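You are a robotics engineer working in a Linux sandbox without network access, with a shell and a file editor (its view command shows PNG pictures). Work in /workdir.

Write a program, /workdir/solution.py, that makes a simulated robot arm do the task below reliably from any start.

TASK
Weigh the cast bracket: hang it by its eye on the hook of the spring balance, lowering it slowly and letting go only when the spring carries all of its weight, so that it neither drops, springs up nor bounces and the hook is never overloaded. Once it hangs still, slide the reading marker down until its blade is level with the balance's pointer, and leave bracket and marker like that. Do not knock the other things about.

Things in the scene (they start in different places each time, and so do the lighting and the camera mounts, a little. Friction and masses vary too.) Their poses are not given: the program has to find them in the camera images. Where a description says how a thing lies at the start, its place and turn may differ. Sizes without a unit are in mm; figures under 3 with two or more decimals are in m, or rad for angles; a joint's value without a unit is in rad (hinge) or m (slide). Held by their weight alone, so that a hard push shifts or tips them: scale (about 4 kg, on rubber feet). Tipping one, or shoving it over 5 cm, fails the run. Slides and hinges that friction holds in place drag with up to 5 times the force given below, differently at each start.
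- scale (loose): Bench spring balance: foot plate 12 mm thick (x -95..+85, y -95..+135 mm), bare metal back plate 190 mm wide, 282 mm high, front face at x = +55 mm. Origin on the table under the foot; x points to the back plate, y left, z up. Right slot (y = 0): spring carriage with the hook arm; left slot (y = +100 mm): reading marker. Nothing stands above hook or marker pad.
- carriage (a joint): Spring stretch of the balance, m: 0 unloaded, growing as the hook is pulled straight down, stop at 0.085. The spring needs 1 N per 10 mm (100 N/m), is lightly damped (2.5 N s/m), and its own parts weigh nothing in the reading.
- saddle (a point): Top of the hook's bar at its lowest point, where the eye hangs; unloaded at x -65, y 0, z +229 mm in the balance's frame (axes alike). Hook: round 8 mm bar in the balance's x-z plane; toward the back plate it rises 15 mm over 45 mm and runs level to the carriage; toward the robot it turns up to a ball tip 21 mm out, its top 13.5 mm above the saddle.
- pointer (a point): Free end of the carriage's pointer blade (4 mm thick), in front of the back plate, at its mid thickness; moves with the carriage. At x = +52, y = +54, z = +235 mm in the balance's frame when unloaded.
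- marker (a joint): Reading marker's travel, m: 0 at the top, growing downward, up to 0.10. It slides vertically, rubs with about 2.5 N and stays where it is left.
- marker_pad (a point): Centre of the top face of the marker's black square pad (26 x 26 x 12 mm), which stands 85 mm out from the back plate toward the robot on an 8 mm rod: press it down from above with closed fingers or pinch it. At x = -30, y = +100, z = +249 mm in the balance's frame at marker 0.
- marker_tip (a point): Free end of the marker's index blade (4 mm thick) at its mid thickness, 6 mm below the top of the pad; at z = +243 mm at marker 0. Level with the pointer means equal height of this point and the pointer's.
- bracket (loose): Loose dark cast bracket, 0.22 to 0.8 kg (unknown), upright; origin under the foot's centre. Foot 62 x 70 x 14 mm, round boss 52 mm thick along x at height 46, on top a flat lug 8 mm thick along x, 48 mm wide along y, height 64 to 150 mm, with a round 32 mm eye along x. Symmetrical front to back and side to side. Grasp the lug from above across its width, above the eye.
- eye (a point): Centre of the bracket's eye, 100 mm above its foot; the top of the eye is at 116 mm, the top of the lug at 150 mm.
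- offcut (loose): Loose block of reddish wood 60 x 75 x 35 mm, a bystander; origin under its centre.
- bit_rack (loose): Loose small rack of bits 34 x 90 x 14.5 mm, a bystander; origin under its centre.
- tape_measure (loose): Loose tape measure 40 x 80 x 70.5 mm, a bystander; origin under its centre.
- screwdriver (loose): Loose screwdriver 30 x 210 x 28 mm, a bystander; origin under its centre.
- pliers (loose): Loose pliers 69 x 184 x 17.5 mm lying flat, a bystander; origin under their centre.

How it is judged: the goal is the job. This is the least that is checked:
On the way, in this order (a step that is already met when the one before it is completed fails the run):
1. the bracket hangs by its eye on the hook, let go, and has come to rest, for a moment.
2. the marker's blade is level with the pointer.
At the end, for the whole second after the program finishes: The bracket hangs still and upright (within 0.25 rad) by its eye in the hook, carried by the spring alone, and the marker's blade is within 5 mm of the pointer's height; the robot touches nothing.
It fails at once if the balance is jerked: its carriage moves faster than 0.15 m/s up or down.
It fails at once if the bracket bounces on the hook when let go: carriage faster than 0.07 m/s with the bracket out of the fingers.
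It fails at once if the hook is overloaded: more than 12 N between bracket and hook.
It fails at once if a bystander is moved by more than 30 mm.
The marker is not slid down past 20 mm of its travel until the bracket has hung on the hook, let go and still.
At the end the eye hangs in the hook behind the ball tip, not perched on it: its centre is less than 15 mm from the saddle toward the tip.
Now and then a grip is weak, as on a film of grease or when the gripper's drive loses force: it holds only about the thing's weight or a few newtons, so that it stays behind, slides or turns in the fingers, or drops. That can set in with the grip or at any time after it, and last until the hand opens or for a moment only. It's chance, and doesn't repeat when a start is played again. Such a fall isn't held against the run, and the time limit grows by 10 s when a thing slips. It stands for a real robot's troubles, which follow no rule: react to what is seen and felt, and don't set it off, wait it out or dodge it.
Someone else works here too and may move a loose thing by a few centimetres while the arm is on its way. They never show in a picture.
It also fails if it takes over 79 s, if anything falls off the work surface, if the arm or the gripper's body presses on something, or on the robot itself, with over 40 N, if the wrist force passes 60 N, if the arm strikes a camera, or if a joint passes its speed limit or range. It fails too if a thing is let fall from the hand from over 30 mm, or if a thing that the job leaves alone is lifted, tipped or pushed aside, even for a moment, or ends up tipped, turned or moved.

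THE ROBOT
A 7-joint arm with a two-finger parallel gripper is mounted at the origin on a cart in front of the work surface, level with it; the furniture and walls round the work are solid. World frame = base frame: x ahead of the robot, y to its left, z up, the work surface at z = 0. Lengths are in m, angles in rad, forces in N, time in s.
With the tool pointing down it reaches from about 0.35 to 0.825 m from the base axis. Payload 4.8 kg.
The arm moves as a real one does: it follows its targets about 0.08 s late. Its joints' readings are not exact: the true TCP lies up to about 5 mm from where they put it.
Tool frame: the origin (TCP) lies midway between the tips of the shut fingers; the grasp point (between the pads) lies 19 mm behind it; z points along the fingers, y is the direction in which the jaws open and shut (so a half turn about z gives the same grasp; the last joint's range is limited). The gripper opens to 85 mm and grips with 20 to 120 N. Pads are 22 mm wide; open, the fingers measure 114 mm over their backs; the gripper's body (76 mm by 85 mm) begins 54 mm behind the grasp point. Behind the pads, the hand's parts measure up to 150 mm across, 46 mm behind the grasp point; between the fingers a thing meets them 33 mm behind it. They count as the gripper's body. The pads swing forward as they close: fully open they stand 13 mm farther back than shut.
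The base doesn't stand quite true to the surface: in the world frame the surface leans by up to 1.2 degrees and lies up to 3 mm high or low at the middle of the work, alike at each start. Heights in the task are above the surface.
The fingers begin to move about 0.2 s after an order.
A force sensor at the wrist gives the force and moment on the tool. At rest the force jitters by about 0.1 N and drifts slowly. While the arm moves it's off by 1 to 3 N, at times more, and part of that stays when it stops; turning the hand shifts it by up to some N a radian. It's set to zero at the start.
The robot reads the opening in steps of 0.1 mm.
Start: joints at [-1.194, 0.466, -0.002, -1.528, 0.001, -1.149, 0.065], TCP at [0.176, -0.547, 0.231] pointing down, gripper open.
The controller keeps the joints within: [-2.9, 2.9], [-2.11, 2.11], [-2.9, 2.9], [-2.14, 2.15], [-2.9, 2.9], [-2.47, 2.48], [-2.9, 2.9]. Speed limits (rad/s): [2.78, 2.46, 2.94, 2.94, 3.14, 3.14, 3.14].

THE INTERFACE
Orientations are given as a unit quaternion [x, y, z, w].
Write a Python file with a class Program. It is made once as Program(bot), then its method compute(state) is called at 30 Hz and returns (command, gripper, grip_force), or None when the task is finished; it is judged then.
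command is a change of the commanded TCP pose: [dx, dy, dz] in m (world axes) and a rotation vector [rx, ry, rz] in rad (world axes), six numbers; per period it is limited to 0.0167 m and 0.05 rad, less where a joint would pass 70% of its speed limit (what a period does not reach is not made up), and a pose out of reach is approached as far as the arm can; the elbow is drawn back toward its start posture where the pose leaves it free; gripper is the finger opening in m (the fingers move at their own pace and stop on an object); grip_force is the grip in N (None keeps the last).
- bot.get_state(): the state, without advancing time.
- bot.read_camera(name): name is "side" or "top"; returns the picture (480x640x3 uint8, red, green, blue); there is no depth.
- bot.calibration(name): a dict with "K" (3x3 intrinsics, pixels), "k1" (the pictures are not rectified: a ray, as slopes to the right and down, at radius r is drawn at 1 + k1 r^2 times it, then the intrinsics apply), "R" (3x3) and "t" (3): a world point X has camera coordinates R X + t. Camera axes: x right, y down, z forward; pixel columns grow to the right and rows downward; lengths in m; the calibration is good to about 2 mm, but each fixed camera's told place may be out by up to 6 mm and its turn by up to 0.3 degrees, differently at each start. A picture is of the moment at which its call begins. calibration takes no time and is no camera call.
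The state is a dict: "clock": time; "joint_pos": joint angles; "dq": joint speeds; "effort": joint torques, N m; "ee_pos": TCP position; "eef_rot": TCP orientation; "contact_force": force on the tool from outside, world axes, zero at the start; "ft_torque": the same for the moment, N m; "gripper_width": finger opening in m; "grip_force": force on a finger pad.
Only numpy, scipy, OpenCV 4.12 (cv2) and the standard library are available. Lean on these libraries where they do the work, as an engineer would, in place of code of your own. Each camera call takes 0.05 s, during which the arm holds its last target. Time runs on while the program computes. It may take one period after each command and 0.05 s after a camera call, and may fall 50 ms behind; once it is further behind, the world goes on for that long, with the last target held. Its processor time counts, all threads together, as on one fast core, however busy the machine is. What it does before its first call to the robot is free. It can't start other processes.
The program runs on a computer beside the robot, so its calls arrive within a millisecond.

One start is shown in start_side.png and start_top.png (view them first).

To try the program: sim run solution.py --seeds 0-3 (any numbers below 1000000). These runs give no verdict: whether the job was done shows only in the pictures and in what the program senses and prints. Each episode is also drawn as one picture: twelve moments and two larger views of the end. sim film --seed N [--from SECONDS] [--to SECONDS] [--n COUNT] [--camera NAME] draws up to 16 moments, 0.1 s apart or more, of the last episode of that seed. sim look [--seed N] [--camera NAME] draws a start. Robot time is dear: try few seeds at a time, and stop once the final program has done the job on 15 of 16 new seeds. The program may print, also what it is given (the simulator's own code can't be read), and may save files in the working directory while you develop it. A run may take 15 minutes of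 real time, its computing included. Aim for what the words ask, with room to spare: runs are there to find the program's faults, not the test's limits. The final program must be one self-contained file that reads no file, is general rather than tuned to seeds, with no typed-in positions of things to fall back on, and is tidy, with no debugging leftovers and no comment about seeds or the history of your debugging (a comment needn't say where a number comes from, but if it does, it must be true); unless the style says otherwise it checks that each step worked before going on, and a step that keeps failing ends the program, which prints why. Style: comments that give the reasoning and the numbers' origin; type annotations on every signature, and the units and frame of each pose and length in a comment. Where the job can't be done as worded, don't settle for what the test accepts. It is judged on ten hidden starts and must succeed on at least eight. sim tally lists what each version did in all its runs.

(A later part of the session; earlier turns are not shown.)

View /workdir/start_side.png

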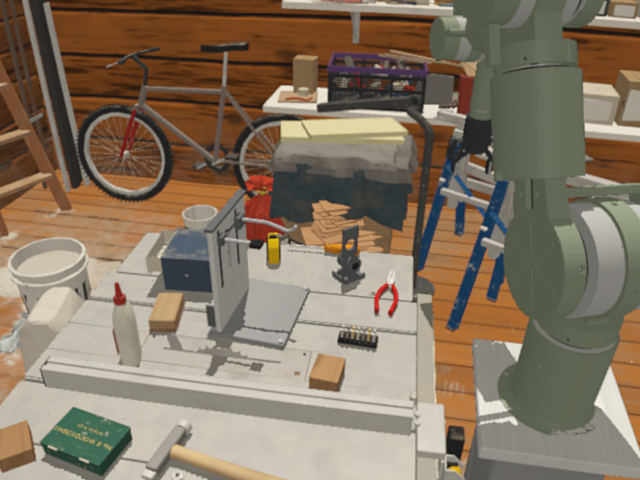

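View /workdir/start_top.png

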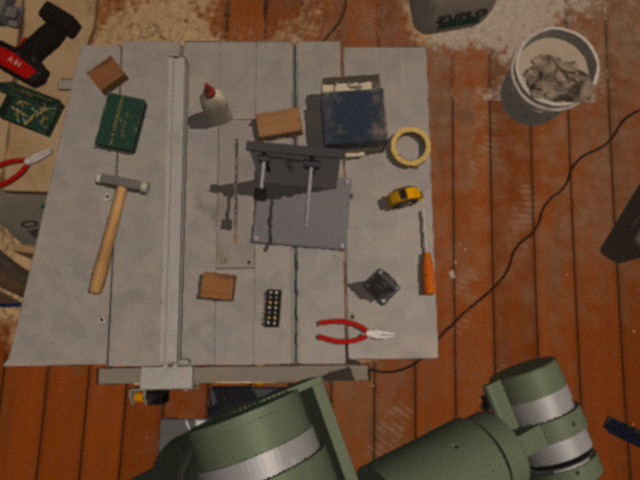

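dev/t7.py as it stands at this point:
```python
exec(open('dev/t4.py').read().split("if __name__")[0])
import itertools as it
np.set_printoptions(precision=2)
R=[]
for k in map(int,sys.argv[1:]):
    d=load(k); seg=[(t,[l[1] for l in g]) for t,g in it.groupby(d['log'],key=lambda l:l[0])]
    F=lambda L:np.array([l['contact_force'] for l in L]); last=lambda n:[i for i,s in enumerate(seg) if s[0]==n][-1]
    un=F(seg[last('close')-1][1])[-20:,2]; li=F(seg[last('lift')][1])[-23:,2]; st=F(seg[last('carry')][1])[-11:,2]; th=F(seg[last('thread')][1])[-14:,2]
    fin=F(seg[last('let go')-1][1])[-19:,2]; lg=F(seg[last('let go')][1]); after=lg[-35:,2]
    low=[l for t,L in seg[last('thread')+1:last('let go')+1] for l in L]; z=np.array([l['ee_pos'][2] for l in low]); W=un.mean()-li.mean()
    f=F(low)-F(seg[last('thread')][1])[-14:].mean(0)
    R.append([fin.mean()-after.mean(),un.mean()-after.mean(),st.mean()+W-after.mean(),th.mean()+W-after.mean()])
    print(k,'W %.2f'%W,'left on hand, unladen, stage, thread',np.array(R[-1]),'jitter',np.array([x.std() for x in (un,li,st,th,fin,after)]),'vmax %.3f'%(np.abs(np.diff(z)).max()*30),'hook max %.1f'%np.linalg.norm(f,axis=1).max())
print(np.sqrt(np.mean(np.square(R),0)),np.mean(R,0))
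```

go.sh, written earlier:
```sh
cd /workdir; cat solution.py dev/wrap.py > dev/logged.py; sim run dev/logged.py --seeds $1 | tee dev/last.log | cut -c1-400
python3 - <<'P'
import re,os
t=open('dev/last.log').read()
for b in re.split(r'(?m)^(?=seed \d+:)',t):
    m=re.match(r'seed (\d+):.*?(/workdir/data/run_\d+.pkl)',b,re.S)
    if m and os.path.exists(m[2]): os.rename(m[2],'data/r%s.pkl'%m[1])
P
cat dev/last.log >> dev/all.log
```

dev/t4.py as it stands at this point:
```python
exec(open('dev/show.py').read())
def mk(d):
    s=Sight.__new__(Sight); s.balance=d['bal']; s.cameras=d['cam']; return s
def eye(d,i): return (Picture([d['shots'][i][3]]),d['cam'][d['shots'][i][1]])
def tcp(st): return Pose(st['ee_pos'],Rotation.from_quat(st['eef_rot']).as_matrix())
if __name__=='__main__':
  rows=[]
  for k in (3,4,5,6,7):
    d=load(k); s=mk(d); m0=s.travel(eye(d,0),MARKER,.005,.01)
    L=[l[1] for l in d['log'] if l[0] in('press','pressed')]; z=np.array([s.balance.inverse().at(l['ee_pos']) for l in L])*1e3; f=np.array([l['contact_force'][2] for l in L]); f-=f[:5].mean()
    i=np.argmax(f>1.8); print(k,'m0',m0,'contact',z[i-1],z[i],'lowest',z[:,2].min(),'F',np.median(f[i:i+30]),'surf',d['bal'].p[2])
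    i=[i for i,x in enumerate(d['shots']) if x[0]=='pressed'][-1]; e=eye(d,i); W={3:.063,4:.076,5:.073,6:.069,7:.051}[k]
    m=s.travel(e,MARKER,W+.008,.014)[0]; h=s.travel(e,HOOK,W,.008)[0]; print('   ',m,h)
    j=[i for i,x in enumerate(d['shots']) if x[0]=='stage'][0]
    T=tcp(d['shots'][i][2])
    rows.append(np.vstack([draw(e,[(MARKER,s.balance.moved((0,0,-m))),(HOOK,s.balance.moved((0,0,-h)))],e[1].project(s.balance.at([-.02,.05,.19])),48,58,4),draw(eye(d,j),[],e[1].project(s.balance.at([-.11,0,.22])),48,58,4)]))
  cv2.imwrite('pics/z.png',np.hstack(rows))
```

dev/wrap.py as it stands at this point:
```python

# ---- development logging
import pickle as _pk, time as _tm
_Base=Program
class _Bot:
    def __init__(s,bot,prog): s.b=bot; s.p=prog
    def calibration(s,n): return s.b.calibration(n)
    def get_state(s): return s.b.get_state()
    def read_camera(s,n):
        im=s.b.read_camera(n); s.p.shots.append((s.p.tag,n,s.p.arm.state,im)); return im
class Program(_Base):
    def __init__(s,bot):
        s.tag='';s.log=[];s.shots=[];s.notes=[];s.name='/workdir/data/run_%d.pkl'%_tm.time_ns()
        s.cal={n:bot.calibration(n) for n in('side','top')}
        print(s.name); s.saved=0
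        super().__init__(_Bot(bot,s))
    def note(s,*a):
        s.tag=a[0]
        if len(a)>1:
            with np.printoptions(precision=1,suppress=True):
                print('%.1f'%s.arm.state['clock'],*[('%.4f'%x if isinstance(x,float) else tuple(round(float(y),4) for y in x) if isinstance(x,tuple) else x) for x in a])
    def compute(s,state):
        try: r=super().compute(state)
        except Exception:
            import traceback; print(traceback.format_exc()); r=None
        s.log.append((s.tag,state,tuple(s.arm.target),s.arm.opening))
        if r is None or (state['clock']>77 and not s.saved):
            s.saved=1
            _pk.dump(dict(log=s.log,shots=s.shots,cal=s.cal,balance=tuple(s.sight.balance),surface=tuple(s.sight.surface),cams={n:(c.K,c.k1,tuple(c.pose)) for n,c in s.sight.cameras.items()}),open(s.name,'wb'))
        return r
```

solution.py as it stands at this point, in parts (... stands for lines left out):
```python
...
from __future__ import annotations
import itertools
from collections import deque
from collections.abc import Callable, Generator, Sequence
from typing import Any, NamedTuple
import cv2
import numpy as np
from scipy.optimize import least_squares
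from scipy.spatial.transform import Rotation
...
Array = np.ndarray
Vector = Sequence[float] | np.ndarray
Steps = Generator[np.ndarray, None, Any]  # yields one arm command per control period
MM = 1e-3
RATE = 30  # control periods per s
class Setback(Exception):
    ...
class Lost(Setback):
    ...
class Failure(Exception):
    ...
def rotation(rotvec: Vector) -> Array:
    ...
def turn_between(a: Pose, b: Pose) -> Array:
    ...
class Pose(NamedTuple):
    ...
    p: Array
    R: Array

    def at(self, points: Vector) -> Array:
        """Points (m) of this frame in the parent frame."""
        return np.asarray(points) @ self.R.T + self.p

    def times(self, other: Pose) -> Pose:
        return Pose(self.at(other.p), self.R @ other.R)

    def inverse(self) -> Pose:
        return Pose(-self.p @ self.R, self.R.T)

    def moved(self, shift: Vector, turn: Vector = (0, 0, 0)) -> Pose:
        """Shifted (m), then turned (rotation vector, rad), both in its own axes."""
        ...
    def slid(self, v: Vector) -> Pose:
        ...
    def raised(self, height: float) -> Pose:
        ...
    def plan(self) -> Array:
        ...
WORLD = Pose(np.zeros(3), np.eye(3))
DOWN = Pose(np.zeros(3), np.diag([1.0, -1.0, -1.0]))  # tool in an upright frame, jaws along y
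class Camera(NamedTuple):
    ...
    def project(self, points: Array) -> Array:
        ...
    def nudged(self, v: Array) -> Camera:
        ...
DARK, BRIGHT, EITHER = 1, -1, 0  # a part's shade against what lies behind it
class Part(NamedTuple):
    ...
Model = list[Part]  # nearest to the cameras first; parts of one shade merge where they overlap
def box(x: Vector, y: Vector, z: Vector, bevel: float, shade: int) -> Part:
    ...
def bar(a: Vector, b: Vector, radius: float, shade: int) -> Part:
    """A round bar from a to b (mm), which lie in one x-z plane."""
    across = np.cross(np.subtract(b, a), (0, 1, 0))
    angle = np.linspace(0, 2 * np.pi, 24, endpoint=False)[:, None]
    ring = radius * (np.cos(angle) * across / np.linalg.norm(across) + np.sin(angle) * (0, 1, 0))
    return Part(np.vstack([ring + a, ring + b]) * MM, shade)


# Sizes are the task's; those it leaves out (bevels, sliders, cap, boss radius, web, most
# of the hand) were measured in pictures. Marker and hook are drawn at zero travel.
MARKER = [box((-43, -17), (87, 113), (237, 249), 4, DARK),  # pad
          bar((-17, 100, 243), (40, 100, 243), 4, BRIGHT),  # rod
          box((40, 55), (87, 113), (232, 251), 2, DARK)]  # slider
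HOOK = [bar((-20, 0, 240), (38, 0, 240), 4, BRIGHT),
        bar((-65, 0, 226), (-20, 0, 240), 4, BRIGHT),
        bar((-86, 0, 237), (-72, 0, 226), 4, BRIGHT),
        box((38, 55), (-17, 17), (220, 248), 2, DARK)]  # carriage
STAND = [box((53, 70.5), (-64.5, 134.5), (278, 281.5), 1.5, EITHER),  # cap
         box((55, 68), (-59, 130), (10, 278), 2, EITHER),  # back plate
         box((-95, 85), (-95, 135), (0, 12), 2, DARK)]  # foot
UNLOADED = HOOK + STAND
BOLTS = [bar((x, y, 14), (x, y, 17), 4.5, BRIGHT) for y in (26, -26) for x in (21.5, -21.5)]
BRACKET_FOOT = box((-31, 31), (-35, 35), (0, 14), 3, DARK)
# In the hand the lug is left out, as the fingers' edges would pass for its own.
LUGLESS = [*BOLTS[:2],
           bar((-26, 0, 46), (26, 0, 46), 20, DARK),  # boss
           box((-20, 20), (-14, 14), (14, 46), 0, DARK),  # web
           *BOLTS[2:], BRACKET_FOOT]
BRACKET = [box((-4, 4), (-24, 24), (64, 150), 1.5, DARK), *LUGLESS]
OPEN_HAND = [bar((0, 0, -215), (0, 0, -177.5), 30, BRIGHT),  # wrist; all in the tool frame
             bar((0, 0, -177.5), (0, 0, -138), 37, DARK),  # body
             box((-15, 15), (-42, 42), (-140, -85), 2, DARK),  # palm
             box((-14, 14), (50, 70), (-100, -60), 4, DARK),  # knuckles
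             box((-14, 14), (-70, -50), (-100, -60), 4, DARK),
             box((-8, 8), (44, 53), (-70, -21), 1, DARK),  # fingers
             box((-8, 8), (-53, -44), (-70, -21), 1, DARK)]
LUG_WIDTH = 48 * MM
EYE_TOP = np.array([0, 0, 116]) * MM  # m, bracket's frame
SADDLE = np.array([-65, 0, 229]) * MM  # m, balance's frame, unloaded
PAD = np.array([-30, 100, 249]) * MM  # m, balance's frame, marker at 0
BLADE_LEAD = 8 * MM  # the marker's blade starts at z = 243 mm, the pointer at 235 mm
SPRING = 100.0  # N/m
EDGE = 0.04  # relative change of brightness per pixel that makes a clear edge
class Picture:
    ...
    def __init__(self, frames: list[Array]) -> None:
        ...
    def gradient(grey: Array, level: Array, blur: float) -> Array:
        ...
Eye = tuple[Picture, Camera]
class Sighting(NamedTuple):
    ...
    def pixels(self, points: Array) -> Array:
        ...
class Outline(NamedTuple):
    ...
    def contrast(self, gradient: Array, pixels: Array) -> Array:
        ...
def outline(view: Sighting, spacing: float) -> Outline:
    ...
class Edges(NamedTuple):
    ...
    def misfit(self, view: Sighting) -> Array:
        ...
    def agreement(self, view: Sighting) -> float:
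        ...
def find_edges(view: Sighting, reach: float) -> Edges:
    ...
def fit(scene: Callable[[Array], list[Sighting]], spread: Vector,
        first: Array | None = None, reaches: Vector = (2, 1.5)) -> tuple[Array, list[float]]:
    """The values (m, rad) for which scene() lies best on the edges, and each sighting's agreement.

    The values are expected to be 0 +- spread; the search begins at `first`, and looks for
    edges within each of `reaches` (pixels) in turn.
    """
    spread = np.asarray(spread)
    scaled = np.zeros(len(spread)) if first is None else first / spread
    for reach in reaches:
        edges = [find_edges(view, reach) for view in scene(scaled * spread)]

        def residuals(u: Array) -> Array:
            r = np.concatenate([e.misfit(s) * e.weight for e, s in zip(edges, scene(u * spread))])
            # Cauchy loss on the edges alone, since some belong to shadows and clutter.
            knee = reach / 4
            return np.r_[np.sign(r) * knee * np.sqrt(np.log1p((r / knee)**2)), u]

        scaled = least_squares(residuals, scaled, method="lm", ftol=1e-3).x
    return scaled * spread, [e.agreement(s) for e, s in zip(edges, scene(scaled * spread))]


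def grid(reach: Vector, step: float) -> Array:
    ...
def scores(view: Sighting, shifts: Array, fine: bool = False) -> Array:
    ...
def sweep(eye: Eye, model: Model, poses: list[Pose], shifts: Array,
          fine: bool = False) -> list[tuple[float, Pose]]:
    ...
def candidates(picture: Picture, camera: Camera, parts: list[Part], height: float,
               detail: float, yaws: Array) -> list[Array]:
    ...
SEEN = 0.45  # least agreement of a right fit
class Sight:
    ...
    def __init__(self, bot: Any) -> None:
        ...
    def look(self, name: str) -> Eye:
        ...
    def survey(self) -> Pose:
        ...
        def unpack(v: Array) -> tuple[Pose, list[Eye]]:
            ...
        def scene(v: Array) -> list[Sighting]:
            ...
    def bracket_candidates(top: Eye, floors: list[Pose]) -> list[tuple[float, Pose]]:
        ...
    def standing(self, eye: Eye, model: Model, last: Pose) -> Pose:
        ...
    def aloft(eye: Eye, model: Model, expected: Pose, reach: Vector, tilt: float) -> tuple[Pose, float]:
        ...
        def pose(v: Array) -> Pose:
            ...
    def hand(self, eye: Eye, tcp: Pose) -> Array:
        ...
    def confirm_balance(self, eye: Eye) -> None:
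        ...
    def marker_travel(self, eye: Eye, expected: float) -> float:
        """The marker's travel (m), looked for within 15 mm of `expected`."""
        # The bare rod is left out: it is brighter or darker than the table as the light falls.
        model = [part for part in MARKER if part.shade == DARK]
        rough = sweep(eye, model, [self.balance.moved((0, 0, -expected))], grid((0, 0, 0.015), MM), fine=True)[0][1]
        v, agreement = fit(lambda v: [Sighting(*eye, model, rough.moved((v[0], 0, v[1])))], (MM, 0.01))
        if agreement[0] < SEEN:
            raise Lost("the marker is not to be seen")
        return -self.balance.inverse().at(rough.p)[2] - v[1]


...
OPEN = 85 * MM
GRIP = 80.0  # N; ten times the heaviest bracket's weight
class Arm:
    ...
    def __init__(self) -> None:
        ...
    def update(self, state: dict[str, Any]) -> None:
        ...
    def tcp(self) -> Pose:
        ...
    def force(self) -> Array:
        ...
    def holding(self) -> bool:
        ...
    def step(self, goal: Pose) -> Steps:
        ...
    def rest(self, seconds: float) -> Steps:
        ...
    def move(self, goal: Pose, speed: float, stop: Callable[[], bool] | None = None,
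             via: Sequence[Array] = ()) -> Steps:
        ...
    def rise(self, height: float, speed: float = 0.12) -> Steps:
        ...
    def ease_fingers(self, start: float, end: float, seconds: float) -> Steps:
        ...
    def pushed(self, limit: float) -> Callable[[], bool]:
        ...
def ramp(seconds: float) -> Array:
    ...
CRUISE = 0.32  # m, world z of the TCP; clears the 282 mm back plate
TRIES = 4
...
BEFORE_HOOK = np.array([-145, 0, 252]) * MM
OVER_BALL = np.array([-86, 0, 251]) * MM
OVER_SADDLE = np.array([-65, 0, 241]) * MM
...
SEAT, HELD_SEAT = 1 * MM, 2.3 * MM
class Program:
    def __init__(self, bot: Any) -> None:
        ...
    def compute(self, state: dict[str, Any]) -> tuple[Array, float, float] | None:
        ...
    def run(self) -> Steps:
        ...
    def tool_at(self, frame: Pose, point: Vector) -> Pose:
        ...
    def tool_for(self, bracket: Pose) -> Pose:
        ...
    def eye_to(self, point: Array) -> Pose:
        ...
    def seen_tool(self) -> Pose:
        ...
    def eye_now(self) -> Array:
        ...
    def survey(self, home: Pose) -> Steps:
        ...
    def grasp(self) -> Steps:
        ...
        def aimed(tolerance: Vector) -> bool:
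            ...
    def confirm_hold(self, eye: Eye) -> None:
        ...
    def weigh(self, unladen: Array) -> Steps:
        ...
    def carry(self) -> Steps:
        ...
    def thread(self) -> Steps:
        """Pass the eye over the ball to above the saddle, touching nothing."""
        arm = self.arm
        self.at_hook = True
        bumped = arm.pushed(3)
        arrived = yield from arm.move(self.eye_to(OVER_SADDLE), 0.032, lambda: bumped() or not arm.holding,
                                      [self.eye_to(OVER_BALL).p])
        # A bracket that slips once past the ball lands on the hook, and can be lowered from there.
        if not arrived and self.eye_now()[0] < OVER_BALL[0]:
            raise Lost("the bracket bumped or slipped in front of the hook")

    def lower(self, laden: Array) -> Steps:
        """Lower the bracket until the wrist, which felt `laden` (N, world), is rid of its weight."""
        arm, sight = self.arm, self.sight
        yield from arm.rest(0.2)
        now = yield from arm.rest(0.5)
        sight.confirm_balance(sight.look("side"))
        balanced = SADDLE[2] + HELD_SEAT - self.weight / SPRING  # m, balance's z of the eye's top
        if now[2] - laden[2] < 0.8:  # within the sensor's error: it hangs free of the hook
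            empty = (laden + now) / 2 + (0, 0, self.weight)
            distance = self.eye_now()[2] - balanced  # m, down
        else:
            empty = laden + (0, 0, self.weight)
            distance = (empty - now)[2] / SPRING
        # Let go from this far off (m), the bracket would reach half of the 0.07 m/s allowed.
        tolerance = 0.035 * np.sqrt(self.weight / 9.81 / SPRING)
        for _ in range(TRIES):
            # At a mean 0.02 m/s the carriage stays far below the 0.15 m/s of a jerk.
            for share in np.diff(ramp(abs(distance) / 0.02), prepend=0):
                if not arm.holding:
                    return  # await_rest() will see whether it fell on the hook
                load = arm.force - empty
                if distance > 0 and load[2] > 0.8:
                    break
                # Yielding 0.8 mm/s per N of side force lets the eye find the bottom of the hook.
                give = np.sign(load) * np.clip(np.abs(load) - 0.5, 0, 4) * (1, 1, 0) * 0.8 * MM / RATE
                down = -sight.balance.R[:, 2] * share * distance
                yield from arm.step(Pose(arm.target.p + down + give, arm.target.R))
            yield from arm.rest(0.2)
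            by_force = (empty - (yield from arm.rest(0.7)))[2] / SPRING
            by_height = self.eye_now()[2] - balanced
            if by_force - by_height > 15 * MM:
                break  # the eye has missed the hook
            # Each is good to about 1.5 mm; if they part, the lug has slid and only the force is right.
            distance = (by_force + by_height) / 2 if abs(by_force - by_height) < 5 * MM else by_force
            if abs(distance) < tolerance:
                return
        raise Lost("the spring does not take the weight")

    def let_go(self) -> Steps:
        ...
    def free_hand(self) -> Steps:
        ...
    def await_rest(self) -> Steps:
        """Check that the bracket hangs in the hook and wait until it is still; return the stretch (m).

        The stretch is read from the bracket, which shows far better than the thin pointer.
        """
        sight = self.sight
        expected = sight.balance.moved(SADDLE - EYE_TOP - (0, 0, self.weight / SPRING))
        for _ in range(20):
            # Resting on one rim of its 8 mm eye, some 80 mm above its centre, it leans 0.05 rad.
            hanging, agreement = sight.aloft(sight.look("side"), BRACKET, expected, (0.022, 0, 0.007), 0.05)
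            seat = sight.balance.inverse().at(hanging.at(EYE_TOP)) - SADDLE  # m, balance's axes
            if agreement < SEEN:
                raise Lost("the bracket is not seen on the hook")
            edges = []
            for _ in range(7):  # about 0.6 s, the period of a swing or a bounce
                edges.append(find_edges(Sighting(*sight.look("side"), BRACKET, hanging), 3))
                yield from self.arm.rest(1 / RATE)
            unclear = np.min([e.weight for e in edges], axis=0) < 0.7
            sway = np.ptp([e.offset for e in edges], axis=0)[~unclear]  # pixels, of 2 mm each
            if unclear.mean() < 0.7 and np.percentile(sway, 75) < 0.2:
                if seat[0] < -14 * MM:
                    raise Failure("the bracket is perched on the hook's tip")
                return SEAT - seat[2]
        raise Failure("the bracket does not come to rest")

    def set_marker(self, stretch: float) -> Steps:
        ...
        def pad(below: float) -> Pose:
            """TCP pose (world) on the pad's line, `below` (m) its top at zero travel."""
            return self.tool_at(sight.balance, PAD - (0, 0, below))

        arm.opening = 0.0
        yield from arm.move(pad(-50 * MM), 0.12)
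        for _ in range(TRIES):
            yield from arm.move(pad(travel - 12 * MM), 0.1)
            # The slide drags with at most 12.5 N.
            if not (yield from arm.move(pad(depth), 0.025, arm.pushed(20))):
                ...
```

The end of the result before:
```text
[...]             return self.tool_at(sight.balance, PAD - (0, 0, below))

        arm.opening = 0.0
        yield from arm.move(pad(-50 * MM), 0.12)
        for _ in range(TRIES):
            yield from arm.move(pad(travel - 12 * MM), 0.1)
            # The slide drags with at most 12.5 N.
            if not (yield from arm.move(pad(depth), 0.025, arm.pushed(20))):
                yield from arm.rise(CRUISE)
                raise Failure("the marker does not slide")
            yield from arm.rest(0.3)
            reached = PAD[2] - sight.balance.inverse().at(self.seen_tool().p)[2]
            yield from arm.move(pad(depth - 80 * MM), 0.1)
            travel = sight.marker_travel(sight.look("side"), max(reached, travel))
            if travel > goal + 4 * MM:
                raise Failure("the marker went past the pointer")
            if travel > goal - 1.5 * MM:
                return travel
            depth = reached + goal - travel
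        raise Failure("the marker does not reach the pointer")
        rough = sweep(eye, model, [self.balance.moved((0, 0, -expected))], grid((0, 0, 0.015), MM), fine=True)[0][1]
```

```bash
cd /workdir; python3 - <<'E'
exec(open('dev/t4.py').read().split("if __name__")[0])
import itertools as it
for tag in ('thread','descend','press'):
  o=[]
  for k in (4,5,6,7,8,9,10,11,20,22,23,24,25,26):
    d=load(k); F=np.array([l[1]['contact_force'] for l in d['log']]); T=[l[0] for l in d['log']]; S=np.array([F[max(0,i-3):i+1].mean(0) for i in range(len(F))])
    m=0
    for t,g in it.groupby(range(len(T)),key=lambda i:T[i]):
        g=list(g)
        if t==tag: m=max(m,np.linalg.norm(S[g]-S[g[0]],axis=1).max())
    o.append(m)
  print(tag,np.array(o))
E
python3 - <<'E'
import re
for f in ('solution.py','dev/with_notes.py'):
    s=open(f).read()
    def rep(a,b):
        global s
        assert s.count(a)>=1,a
        s=s.replace(a,b)
    i=s.index("        bumped = arm.pushed(3)"); j=s.index("    def lower(")
    s=s[:i]+'''        before, bumped = arm.force, arm.pushed(3.5)  # the sensor errs by 2 N at this pace
        arrived = yield from arm.move(self.eye_to(OVER_SADDLE), 0.032, lambda: bumped() or not arm.holding,
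                                      [self.eye_to(OVER_BALL).p])
        if not arrived:
            # A bracket that slips once past the ball lands on the hook, and can be lowered from there.
            relieved = (yield from arm.rest(0.3))[2] - before[2] > 1
            if not relieved or self.eye_now()[0] < OVER_BALL[0]:
                raise Lost("the bracket bumped the hook or slipped in front of it")

'''+s[j:]
    rep("# The slide drags with at most 12.5 N.","# The slide drags with at most 12.5 N, and the fingertips may rub as much.")
    rep("arm.pushed(20)","arm.pushed(28)")
    rep("        rough = sweep(eye, model, [self.balance.moved((0, 0, -expected))], grid((0, 0, 0.015), MM), fine=True)[0][1]",
        "        poses = [self.balance.moved((0, 0, -expected))]\n        rough = sweep(eye, model, poses, grid((0, 0, 0.015), MM), fine=True)[0][1]")
    s=re.sub(r'\bEye\b','Shot',s); s=re.sub(r'\beyes\b','shots',s)
    s=re.sub(r'(?<=\*)eye\b|\beye(?=: Shot| = |\[1\]| in shots)|(?<=\()eye(?=[,)])','shot',s)
    rep("web, most\n# of the hand)","web, bolts,\n# most of the hand)")
    rep("BRACKET = [box((-4, 4), (-24, 24), (64, 150), 1.5, DARK), *LUGLESS]","BRACKET = [box((-4, 4), (-24, 24), (64, 150), 1.5, DARK), *LUGLESS]  # lug first")
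    rep("# Resting on one rim of its 8 mm eye, some 80 mm above its centre, it leans 0.05 rad.","# On one rim of its 8 mm thick eye, some 80 mm above its bulk, it would lean 0.05 rad.")
    rep("    def times(self, other: Pose) -> Pose:\n","    def times(self, other: Pose) -> Pose:\n        \"\"\"`other`, given in this frame, in the parent frame.\"\"\"\n")
    open(f,'w').write(s)
E
grep -n '\beye\b' solution.py | grep -v '#\|"""'; sed -n '340,620p' solution.py; awk 'length>110' solution.py; python3 -m pyflakes solution.py
```

```text
thread [1.  1.3 1.5 1.2 1.  1.5 1.3 1.2 1.5 0.9 1.1 1.5 1.  1.1]
descend [1.8 2.  1.1 1.5 1.5 0.9 1.7 1.9 1.6 1.7 1.  1.1 1.3 1.5]
press [ 7.7  7.  11.6  8.2  8.   8.   3.4  5.2 10.   9.1 12.   6.7 11.5 13.2]
89:WORLD = Pose(np.zeros(3), np.eye(3))
128:    return Part(np.vstack([corners + inward * (1 - axis) for axis in np.eye(3)]) * MM, shade)
    layers = []
    for yaw in yaws:
        stencil = np.zeros((2 * half + 1, 2 * half + 1), np.float32)
        for part in parts:
            corners = WORLD.slid((0, 0, yaw)).at(part.corners)[:, 1::-1] / cell + half
            cv2.fillConvexPoly(stencil, cv2.convexHull(np.int32(np.round(corners))), -part.shade)
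        stencil -= cv2.GaussianBlur(stencil, (0, 0), detail / cell)
        layers.append(cv2.filter2D(plan, -1, stencil))
    score, yaw = np.max(layers, 0), yaws[np.argmax(layers, 0)]
    peak = score == cv2.dilate(score, np.ones((11, 11)))
    return list(np.c_[x[peak], y[peak], yaw[peak]][np.argsort(-score[peak])[:8]])


SEEN = 0.45  # least agreement of a right fit


class Sight:
    """The two cameras, and what they have shown of the surface and the balance."""

    def __init__(self, bot: Any) -> None:
        self.bot = bot
        self.cameras: dict[str, Camera] = {}
        for name in ("side", "top"):
            told = bot.calibration(name)
            pose = Pose(np.asarray(told["t"]), np.asarray(told["R"])).inverse()
            self.cameras[name] = Camera(np.asarray(told["K"]), told["k1"], pose)
        self.surface = WORLD  # world; z = 0 is the table top
        self.balance = WORLD  # world; set by survey()

    def look(self, name: str) -> Shot:
        frames = 3 if name == "top" else 1  # the top camera is over three times as noisy
        return Picture([self.bot.read_camera(name) for _ in range(frames)]), self.cameras[name]

    def survey(self) -> Pose:
        """Find the balance, the surface and the cameras' errors; return the bracket (world)."""
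        side, top = self.look("side"), self.look("top")
        # Pad, rod and hook lie at nearly one height, so they make a flat pattern.
        places = candidates(*top, MARKER[:2] + HOOK[:3], 243 * MM, 8 * MM,
                            np.arange(-0.72, 0.73, 0.06))
        poses = [WORLD.slid(place + (0, 0, a)) for place in places for a in (-0.03, 0, 0.03)]
        balance = sweep(top, MARKER + UNLOADED, poses,
                        grid((0.012, 0.012, 0), 3 * MM))[0][1]

        # The cameras' errors can part their views by some 3 cm along the table. The gap is
        # common to both things, and the side view also tells the bracket from look-alikes.
        gaps = grid((0.024, 0.036, 0), 2 * MM)
        balance_score = scores(Sighting(*side, UNLOADED, balance), gaps)
        trials = [(score + balance_score + scores(Sighting(*side, BRACKET, pose), gaps), pose)
                  for score, pose in self.bracket_candidates(top, [WORLD])]
        total, bracket = max(trials, key=lambda trial: trial[0].max())

        def unpack(v: Array) -> tuple[Pose, list[Shot]]:
            # v: surface height and lean (3), cameras (6 + 6), balance (3), bracket (3).
            lean = Pose(balance.p + (0, 0, v[0]), rotation((v[1], v[2], 0)))
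            return lean.moved(-balance.p), [(side[0], side[1].nudged(v[3:9])),
                                            (top[0], top[1].nudged(v[9:15]))]

        def scene(v: Array) -> list[Sighting]:
            surface, shots = unpack(v)
            things = [(UNLOADED, surface.times(balance).slid(v[15:18])),
                      (BRACKET, surface.times(bracket).slid(v[18:]))]
            return [Sighting(*shot, *thing) for thing in things for shot in shots]

        # The surface's and cameras' spreads are about half of the task's bounds for them.
        spread = [2 * MM, 0.01, 0.01] + ([3 * MM] * 3 + [0.0025] * 3) * 2 + [0.05, 0.05, 0.5] * 2
        first = np.zeros(len(spread))
        first[3:6] = -gaps[total.argmax()] @ side[1].pose.R
        values, agreement = fit(scene, spread, first, (4, 3, 2, 2))
        if min(np.mean(agreement[:2]), np.mean(agreement[2:])) < SEEN:
            raise Lost("the balance and the upright bracket are not both to be seen")
        self.surface, shots = unpack(values)
        self.cameras = {"side": shots[0][1], "top": shots[1][1]}
        sightings = scene(values)
        self.balance = sightings[0].pose
        return sightings[2].pose

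    @staticmethod
    def bracket_candidates(top: Shot, floors: list[Pose]) -> list[tuple[float, Pose]]:
        """Scores and poses (world) of what looks from above like the bracket on one of the floors."""
        places = candidates(*top, [BRACKET_FOOT], 30 * MM, 20 * MM, np.array([0, np.pi / 4]))
        poses = [floor.slid((*place[:2], yaw)) for floor in floors for place in places
                 for yaw in np.arange(-1.5, 1.6, 0.15)]
        return sweep(top, BRACKET, poses, grid((0.024, 0.024, 0), 3 * MM))[:16]

    def standing(self, shot: Shot, model: Model, last: Pose) -> Pose:
        """Pose (world) of the bracket, which may have been slid a few cm from `last`."""
        poses = [last.slid((0, 0, yaw)) for yaw in np.arange(-0.6, 0.61, 0.15)]
        rough = sweep(shot, model, poses, grid((0.06, 0.06, 0), 3 * MM))[0][1]
        poses = [rough.slid((0, 0, yaw)) for yaw in np.arange(-0.2, 0.21, 0.05)]
        rough = sweep(shot, model, poses, grid((0.012, 0.016, 0), MM), fine=True)[0][1]
        v, agreement = fit(lambda v: [Sighting(*shot, model, rough.slid(v))], (0.02, 0.02, 0.2))
        if agreement[0] < SEEN:
            raise Lost("the bracket is not near where it stood")
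        return rough.slid(v)

    @staticmethod
    def aloft(shot: Shot, model: Model, expected: Pose, reach: Vector, tilt: float) -> tuple[Pose, float]:
        """Pose (world) and agreement of the bracket held or hung by its lug, near `expected`.

        It may have shifted up to `reach` (m, own axes) and swung up to `tilt` (rad) about y.
        A shift along y would look like one along z, but jaws or hook leave no room for that.
        """
        poses = [expected.moved(EYE_TOP, (0, a, 0)).moved(-EYE_TOP)
                 for a in np.arange(-tilt, tilt + 0.001, 0.025)]
        rough = sweep(shot, model, poses, grid(reach, MM), fine=True)[0][1].moved(EYE_TOP)

        def pose(v: Array) -> Pose:
            return rough.moved(v[:3] * reach, (0, v[3], v[4])).moved(-EYE_TOP)

        v, agreement = fit(lambda v: [Sighting(*shot, model, pose(v))], (1, 1, 1, 0.1, 0.05))
        return pose(v), agreement[0]

    def hand(self, shot: Shot, tcp: Pose) -> Array:
        """Where the open hand's TCP is seen (m, world), taken to be at the height of `tcp`."""
        rough = sweep(shot, OPEN_HAND, [tcp], grid((0.02, 0.026, 0), 2 * MM))[0][1]
        v, agreement = fit(lambda v: [Sighting(*shot, OPEN_HAND, rough.moved((*v, 0)))], (0.01, 0.01),
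                           reaches=(3, 2))
        if agreement[0] < 0.25:  # the model is crude, and half of it has a dark background
            raise Lost("the hand is not seen where the joints put it")
        return rough.at((*v, 0))

    def confirm_balance(self, shot: Shot) -> None:
        """Raise a Setback if the balance is no longer where it was surveyed."""
        v, agreement = fit(lambda v: [Sighting(*shot, STAND, self.balance.slid(v))], (0.02, 0.02, 0.2),
                           reaches=(4, 3, 2))
        # In place it fits within 1 mm, at 0.7 or more; moved, it catches on other edges.
        if agreement[0] < 0.55 or np.linalg.norm(WORLD.slid(v).at(SADDLE) - SADDLE) > 2.5 * MM:
            raise Lost("the balance has been moved")

    def marker_travel(self, shot: Shot, expected: float) -> float:
        """The marker's travel (m), looked for within 15 mm of `expected`."""
        # The bare rod is left out: it is brighter or darker than the table as the light falls.
        model = [part for part in MARKER if part.shade == DARK]
        poses = [self.balance.moved((0, 0, -expected))]
        rough = sweep(shot, model, poses, grid((0, 0, 0.015), MM), fine=True)[0][1]
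        v, agreement = fit(lambda v: [Sighting(*shot, model, rough.moved((v[0], 0, v[1])))], (MM, 0.01))
        if agreement[0] < SEEN:
            raise Lost("the marker is not to be seen")
        return -self.balance.inverse().at(rough.p)[2] - v[1]


# --------------------------------------------------------------------------- arm

OPEN = 85 * MM
GRIP = 80.0  # N; ten times the heaviest bracket's weight


class Arm:
    """Smooth moves, the gripper's orders and the wrist force."""

    def __init__(self) -> None:
        self.state: dict[str, Any] = {}
        self.target = WORLD  # commanded TCP, world; set by the first update()
        self.opening = OPEN  # m, commanded
        self.forces: deque[Array] = deque(maxlen=4)  # N, world; the last 0.13 s

    def update(self, state: dict[str, Any]) -> None:
        first, self.state = not self.state, state
        self.forces.append(np.array(state["contact_force"]))
        if first:
            self.target = self.tcp

    @property
    def tcp(self) -> Pose:
        """Measured TCP, world."""
        return Pose(np.array(self.state["ee_pos"]), Rotation.from_quat(self.state["eef_rot"]).as_matrix())

    @property
    def force(self) -> Array:
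        """Smoothed force on the tool (N, world)."""
        return np.mean(self.forces, axis=0)

    @property
    def holding(self) -> bool:
        """Whether the fingers are shut on something as wide as the lug (the pads give 2 mm)."""
        return self.opening == 0 and abs(self.state["gripper_width"] - LUG_WIDTH) < 5 * MM

    def step(self, goal: Pose) -> Steps:
        """Command `goal` (world) in one period."""
        command = np.r_[goal.p - self.target.p, turn_between(self.target, goal)]
        self.target = goal
        yield command

    def rest(self, seconds: float) -> Steps:
        """Hold still; return the mean force (N, world)."""
        forces = []
        for _ in range(max(1, round(seconds * RATE))):
            yield np.zeros(6)
            forces.append(self.forces[-1])
        return np.mean(forces, axis=0)

    def move(self, goal: Pose, speed: float, stop: Callable[[], bool] | None = None,
             via: Sequence[Array] = ()) -> Steps:
        """Go to `goal` through the points `via` (world) at a mean `speed` (m/s).

        Return False if stop() cut the move short.
        """
        start, turn = self.target, turn_between(self.target, goal)
        points = np.array([start.p, *via, goal.p])
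        run = np.r_[0, np.cumsum(np.linalg.norm(np.diff(points, axis=0), axis=1))]
        # The ramp peaks at 1.57 times the mean, so 0.8 rad/s keeps under the 1.5 rad/s allowed.
        for share in ramp(max(run[-1] / speed, np.linalg.norm(turn) / 0.8)):
            p = np.array([np.interp(share * run[-1], run, axis) for axis in points.T])
            yield from self.step(Pose(p, rotation(share * turn) @ start.R))
            if stop and stop():
                # The command runs ahead of the arm, and would press on if left there.
                yield from self.step(Pose(self.tcp.p, self.target.R))
                return False
        return True

    def rise(self, height: float, speed: float = 0.12) -> Steps:
        """Go straight up to `height` (m, world z), if below it, at a mean `speed` (m/s)."""
        if height > self.target.p[2]:
            yield from self.move(self.target.raised(height - self.target.p[2]), speed)

    def ease_fingers(self, start: float, end: float, seconds: float) -> Steps:
        """Order the opening from `start` to `end` (m) at an even pace."""
        for opening in np.linspace(start, end, round(seconds * RATE)):
            self.opening = float(opening)
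            yield from self.rest(1 / RATE)

    def pushed(self, limit: float) -> Callable[[], bool]:
        """A test for the force having changed by over `limit` (N) from now."""
        before = self.force
        return lambda: bool(np.linalg.norm(self.force - before) > limit)


def ramp(seconds: float) -> Array:
    """The share of a move done after each period, starting and ending at rest."""
    return (1 - np.cos(np.linspace(0, np.pi, int(max(seconds, 0.4) * RATE) + 2)[1:])) / 2


# --------------------------------------------------------------------------- job

CRUISE = 0.32  # m, world z of the TCP; clears the 282 mm back plate
TRIES = 4

# The path of the top of the eye onto the hook (m, balance's frame). It sets out a hand's
# depth from the ball, passes with the ball's centre (z = 237 mm) in the middle of the
# 32 mm eye, and ends over the saddle with the bar (z = 225 mm) in the middle.
BEFORE_HOOK = np.array([-145, 0, 252]) * MM
OVER_BALL = np.array([-86, 0, 251]) * MM
OVER_SADDLE = np.array([-65, 0, 241]) * MM
# The 8 mm lug bridges the hook's bend, so the top of the eye stays a little above the
# saddle, and a little more while the hand keeps it from settling. Both were measured.
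SEAT, HELD_SEAT = 1 * MM, 2.3 * MM


class Program:
    def __init__(self, bot: Any) -> None:
        self.sight, self.arm = Sight(bot), Arm()
        self.offset = np.zeros(3)  # m, world: a point as the joints give it, less as it is seen
        self.place: Pose | None = None  # where the bracket last stood, world; None if unknown
        self.held = WORLD  # the bracket in the tool frame; set by grasp()
        self.weight = 0.0  # N; set by weigh()
        self.at_hook = False  # whether the hook may be in the held eye
        self.steps = self.run()

    def compute(self, state: dict[str, Any]) -> tuple[Array, float, float] | None:
        self.arm.update(state)
        try:
            command = next(self.steps, None)
        except (Failure, Setback) as reason:
            print(f"Stopped: {reason}.")
            return None
        return None if command is None else (command, self.arm.opening, GRIP)

    def run(self) -> Steps:
        home = self.arm.target  # world; at its start pose the arm hides nothing
        for _ in range(TRIES):
            try:
                if self.place is None:
                    yield from self.survey(home)
                unladen = yield from self.grasp()
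                yield from self.weigh(unladen)
                laden = yield from self.carry()
                yield from self.thread()
                yield from self.lower(laden)
                yield from self.let_go()
                stretch = yield from self.await_rest()
                break
```

```bash
cd /workdir; python3 - <<'E'
import re
for f in ('solution.py','dev/with_notes.py'):
    s=open(f).read()
    def rep(a,b):
        global s
        assert s.count(a)>=1,a
        s=s.replace(a,b)
    rep('''                # The command runs ahead of the arm, and would press on if left there.
                yield from self.step(Pose(self.tcp.p, self.target.R))
                return False
        return True
''','''                yield from self.halt()
                return False
        return True

    def halt(self) -> Steps:
        """Take back the command's lead over the arm, which would otherwise press on."""
        # 8 mm is half of what one period allows; any excess would be dropped unnoticed.
        periods = int(np.linalg.norm(self.tcp.p - self.target.p) / (8 * MM)) + 1
        for p in np.linspace(self.target.p, self.tcp.p, periods + 1)[1:]:
            yield from self.step(Pose(p, self.target.R))
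''')
    rep("        self.surface = WORLD  # world; z = 0 is the table top\n","")
    rep("self.surface, shots = unpack(values)\n        self.cameras = {\"side\": shots[0][1], \"top\": shots[1][1]}\n        sightings = scene(values)\n        self.balance = sightings[0].pose\n        return sightings[2].pose",
        "balance_side, balance_top, bracket_side, _ = scene(values)\n        self.cameras = {\"side\": balance_side.camera, \"top\": balance_top.camera}\n        self.balance = balance_side.pose\n        return bracket_side.pose")
    rep("and what they have shown of the surface and the balance.","and the balance's pose as they have shown it.")
    rep("self.bracket_candidates(top, [WORLD])","self.bracket_candidates(top)")
    rep("(top: Shot, floors: list[Pose])","(top: Shot)")
    rep("like the bracket on one of the floors.","like the upright bracket.")
    rep("[floor.slid((*place[:2], yaw)) for floor in floors for place in places\n                 for yaw in","[WORLD.slid((*place[:2], yaw)) for place in places for yaw in")
    rep("MARKER + UNLOADED, poses,\n                        grid(","MARKER + UNLOADED, poses, grid(")
    rep("243 * MM, 8 * MM,\n                            np.arange","243 * MM, 8 * MM, np.arange")
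    rep("at 0.7 or more;","at about 0.7 or more;")
    rep("errs by 2 N at this pace","errs by up to 1.5 N at this pace")
    rep("SEEN = 0.45  # least agreement of a right fit","SEEN = 0.45  # least agreement to accept; right fits reach 0.6 or more")
    rep("Raise a Setback if the balance is no longer","Raise Lost if the balance is no longer")
    rep("The values (m, rad) for which","The values for which")
    rep("        def pose(v: Array) -> Pose:\n            return rough.moved(v[:3]","        def pose(v: Array) -> Pose:\n            # v: shift as a share of `reach` (3), tilt and yaw (rad).\n            return rough.moved(v[:3]")
    rep("# v: surface height and lean (3), cameras (6 + 6), balance (3), bracket (3).","# v (m, rad): surface height and lean (3), cameras (6 + 6), balance (3), bracket (3).\n            # Returns the surface (world) and the shots with their cameras corrected.")
    open(f,'w').write(s)
E
sed -i 's/surface=tuple(s.sight.surface),//' dev/wrap.py; sed -i 's/cat solution.py dev/cat dev\/with_notes.py dev/' dev/go.sh; awk 'length>110' solution.py; bash dev/go.sh 27; python3 dev/t7.py 27; python3 - <<'E'
exec(open('dev/t4.py').read().split("if __name__")[0])
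d=load(27)
print([(round(l[1]['gripper_width']*1e3),round(l[1]['grip_force']),round(l[1]['contact_force'][2])) for l in d['log'] if l[0] in('close','lift')][::2])
E
```

```text
seed 27: ran (42.37 s, 0.75 s of it while the program computed)
  peaks (forces smoothed over 0.04 s; joint_speed as a share of its limit): {'wrist_N': 29.3, 'joint_speed': 0.21}; upsets: ['bracket was moved 32 mm at 2.2 s']
  printed:
    /workdir/data/run_1799220128310821198.pkl
    0.0 survey [ 426.8 -172.3   36.1] [642.9 -79.5 -65.9] [78.9 81.2 89.6 98.4]
    3.7 hand [  0.9 -11.1  -0. ] 0.5076
    3.7 seen [ 23.3 -11.  -20.6] 0.8788
    4.4 hand [  0.3 -10.7  -0. ] 0.5000
    4.4 seen [-1.7  0.5  2.1] 0.9091
    5.9 seen [-2.5  0.3 17.6] 0.9394
    8.3 closed [ -0.6   2.1 116.7] 0.8657
    10.4 weight -0.1322
    10.4 aloft [  0.    0.  -14.1] [-0.4  7.   0.8] 0.8657
    Setback: the bracket slipped in the fingers.
    13.3 hand [  0.5 -11.5  -0.1] 0.5037
    13.3 seen [  0.9   2.5 -37.3] 0.8700
    14.8 seen [-0.4 -0.  22.6] 0.8636
    17.2 closed [ -0.3   2.7 117.6] 0.8060
    19.2 weight 3.9062
    19.2 aloft [0.  0.  0.3] [ 0.  -1.3 -4.4] 0.9265
    22.2 balance [-0.2  0.8 -0.5] 0.8625
    22.2 aloft [-0.   0.  -0.4] [  0.1   8.1 -16.6] 0.7284
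    25.5 tare [-0.2  1.4  3.8]
    25.5 lower [-0.   0.7  0.2] 0.8656
    28.9 relief 0.0021 0.0001 [ 11.4 -11.1  -2.8] [-64.6  -0.7 192.3]
    32.2 hanging [  1.   -0.  -37.2] [ -1.4  -5.1 -66. ] 0.9189
    32.8 sway 0.0254 0.0446
    36.4 pressed 0.0362 0.0357
    37.2 read 0.0298 0.7727 0.0164
    39.5 pressed 0.0521 0.0519
    40.4 read 0.0458 0.7674 0.0004
    40.4 hanging [  1.  -0. -37.] [ -1.3  -4.  -64.9] 0.9279
    41.1 sway 0.0214 0.0446
    Done: the spring is stretched 38.0 mm (3.80 N), the blade is +0.3 mm above the pointer.
seed 27 drawn, picture: /workdir/pics/film_35_27.png
1 run
27 W 3.88 left on hand, unladen, stage, thread [-0.06  0.   -0.07  0.31] jitter [0.19 0.19 0.08 0.12 0.11 0.16] vmax 0.039 hook max 4.7
[0.06 0.   0.07 0.31] [-0.06  0.   -0.07  0.31]
[(85, 0, 0), (85, 0, 0), (85, 0, 0), (85, 0, 0), (77, 0, 0), (68, 0, 0), (60, 0, 0), (58, 0, 0), (57, 0, 0), (55, 0, 0), (53, 0, 0), (52, 0, 0), (50, 0, 0), (48, 0, 0), (47, 31, 14), (46, 72, 11), (46, 81, 7), (46, 81, 8), (47, 22, 0), (48, 17, 2), (48, 17, 1), (48, 16, -1), (48, 16, -1), (48, 16, -2), (48, 16, -1), (48, 15, -2), (48, 14, -2), (48, 13, -2), (48, 12, -2), (47, 16, -2), (47, 17, -2), (47, 17, -1), (47, 17, -1), (47, 17, -1), (47, 17, -1), (47, 17, -1), (47, 17, -1), (47, 17, 2), (47, 17, 2), (47, 17, 1), (47, 18, 2), (47, 18, 2), (47, 18, 2), (47, 19, 2), (47, 18, 0), (47, 18, -1), (47, 18, -2), (47, 18, -1), (47, 17, -1), (47, 17, -1), (85, 0, 0), (85, 0, 0), (85, 0, 0), (85, 0, 0), (77, 0, 0), (68, 0, 0), (60, 0, 0), (58, 0, 0), (57, 0, 0), (55, 0, 0), (53, 0, 0), (52, 0, 0), (50, 0, 0), (48, 0, 0), (47, 31, 26), (47, 71, 28), (46, 79, 19), (46, 79, 18), (46, 79, 17), (46, 79, 16), (46, 79, 15), (46, 80, 14), (46, 80, 12), (46, 82, 0), (46, 82, -4), (46, 82, -4), (46, 82, -4), (46, 82, -4), (46, 82, -4), (46, 82, -4), (46, 82, -3), (46, 82, -4), (46, 82, -4), (46, 82, -4), (46, 82, -4), (46, 82, -4), (46, 82, -4), (46, 82, -4), (46, 82, -4), (46, 82, -4), (46, 82, -4), (46, 82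, -4), (46, 82, -4), (46, 82, -4), (46, 82, -4), (46, 82, -4), (46, 82, -4), (46, 82, -4), (46, 82, -3), (46, 82, -4)]
```

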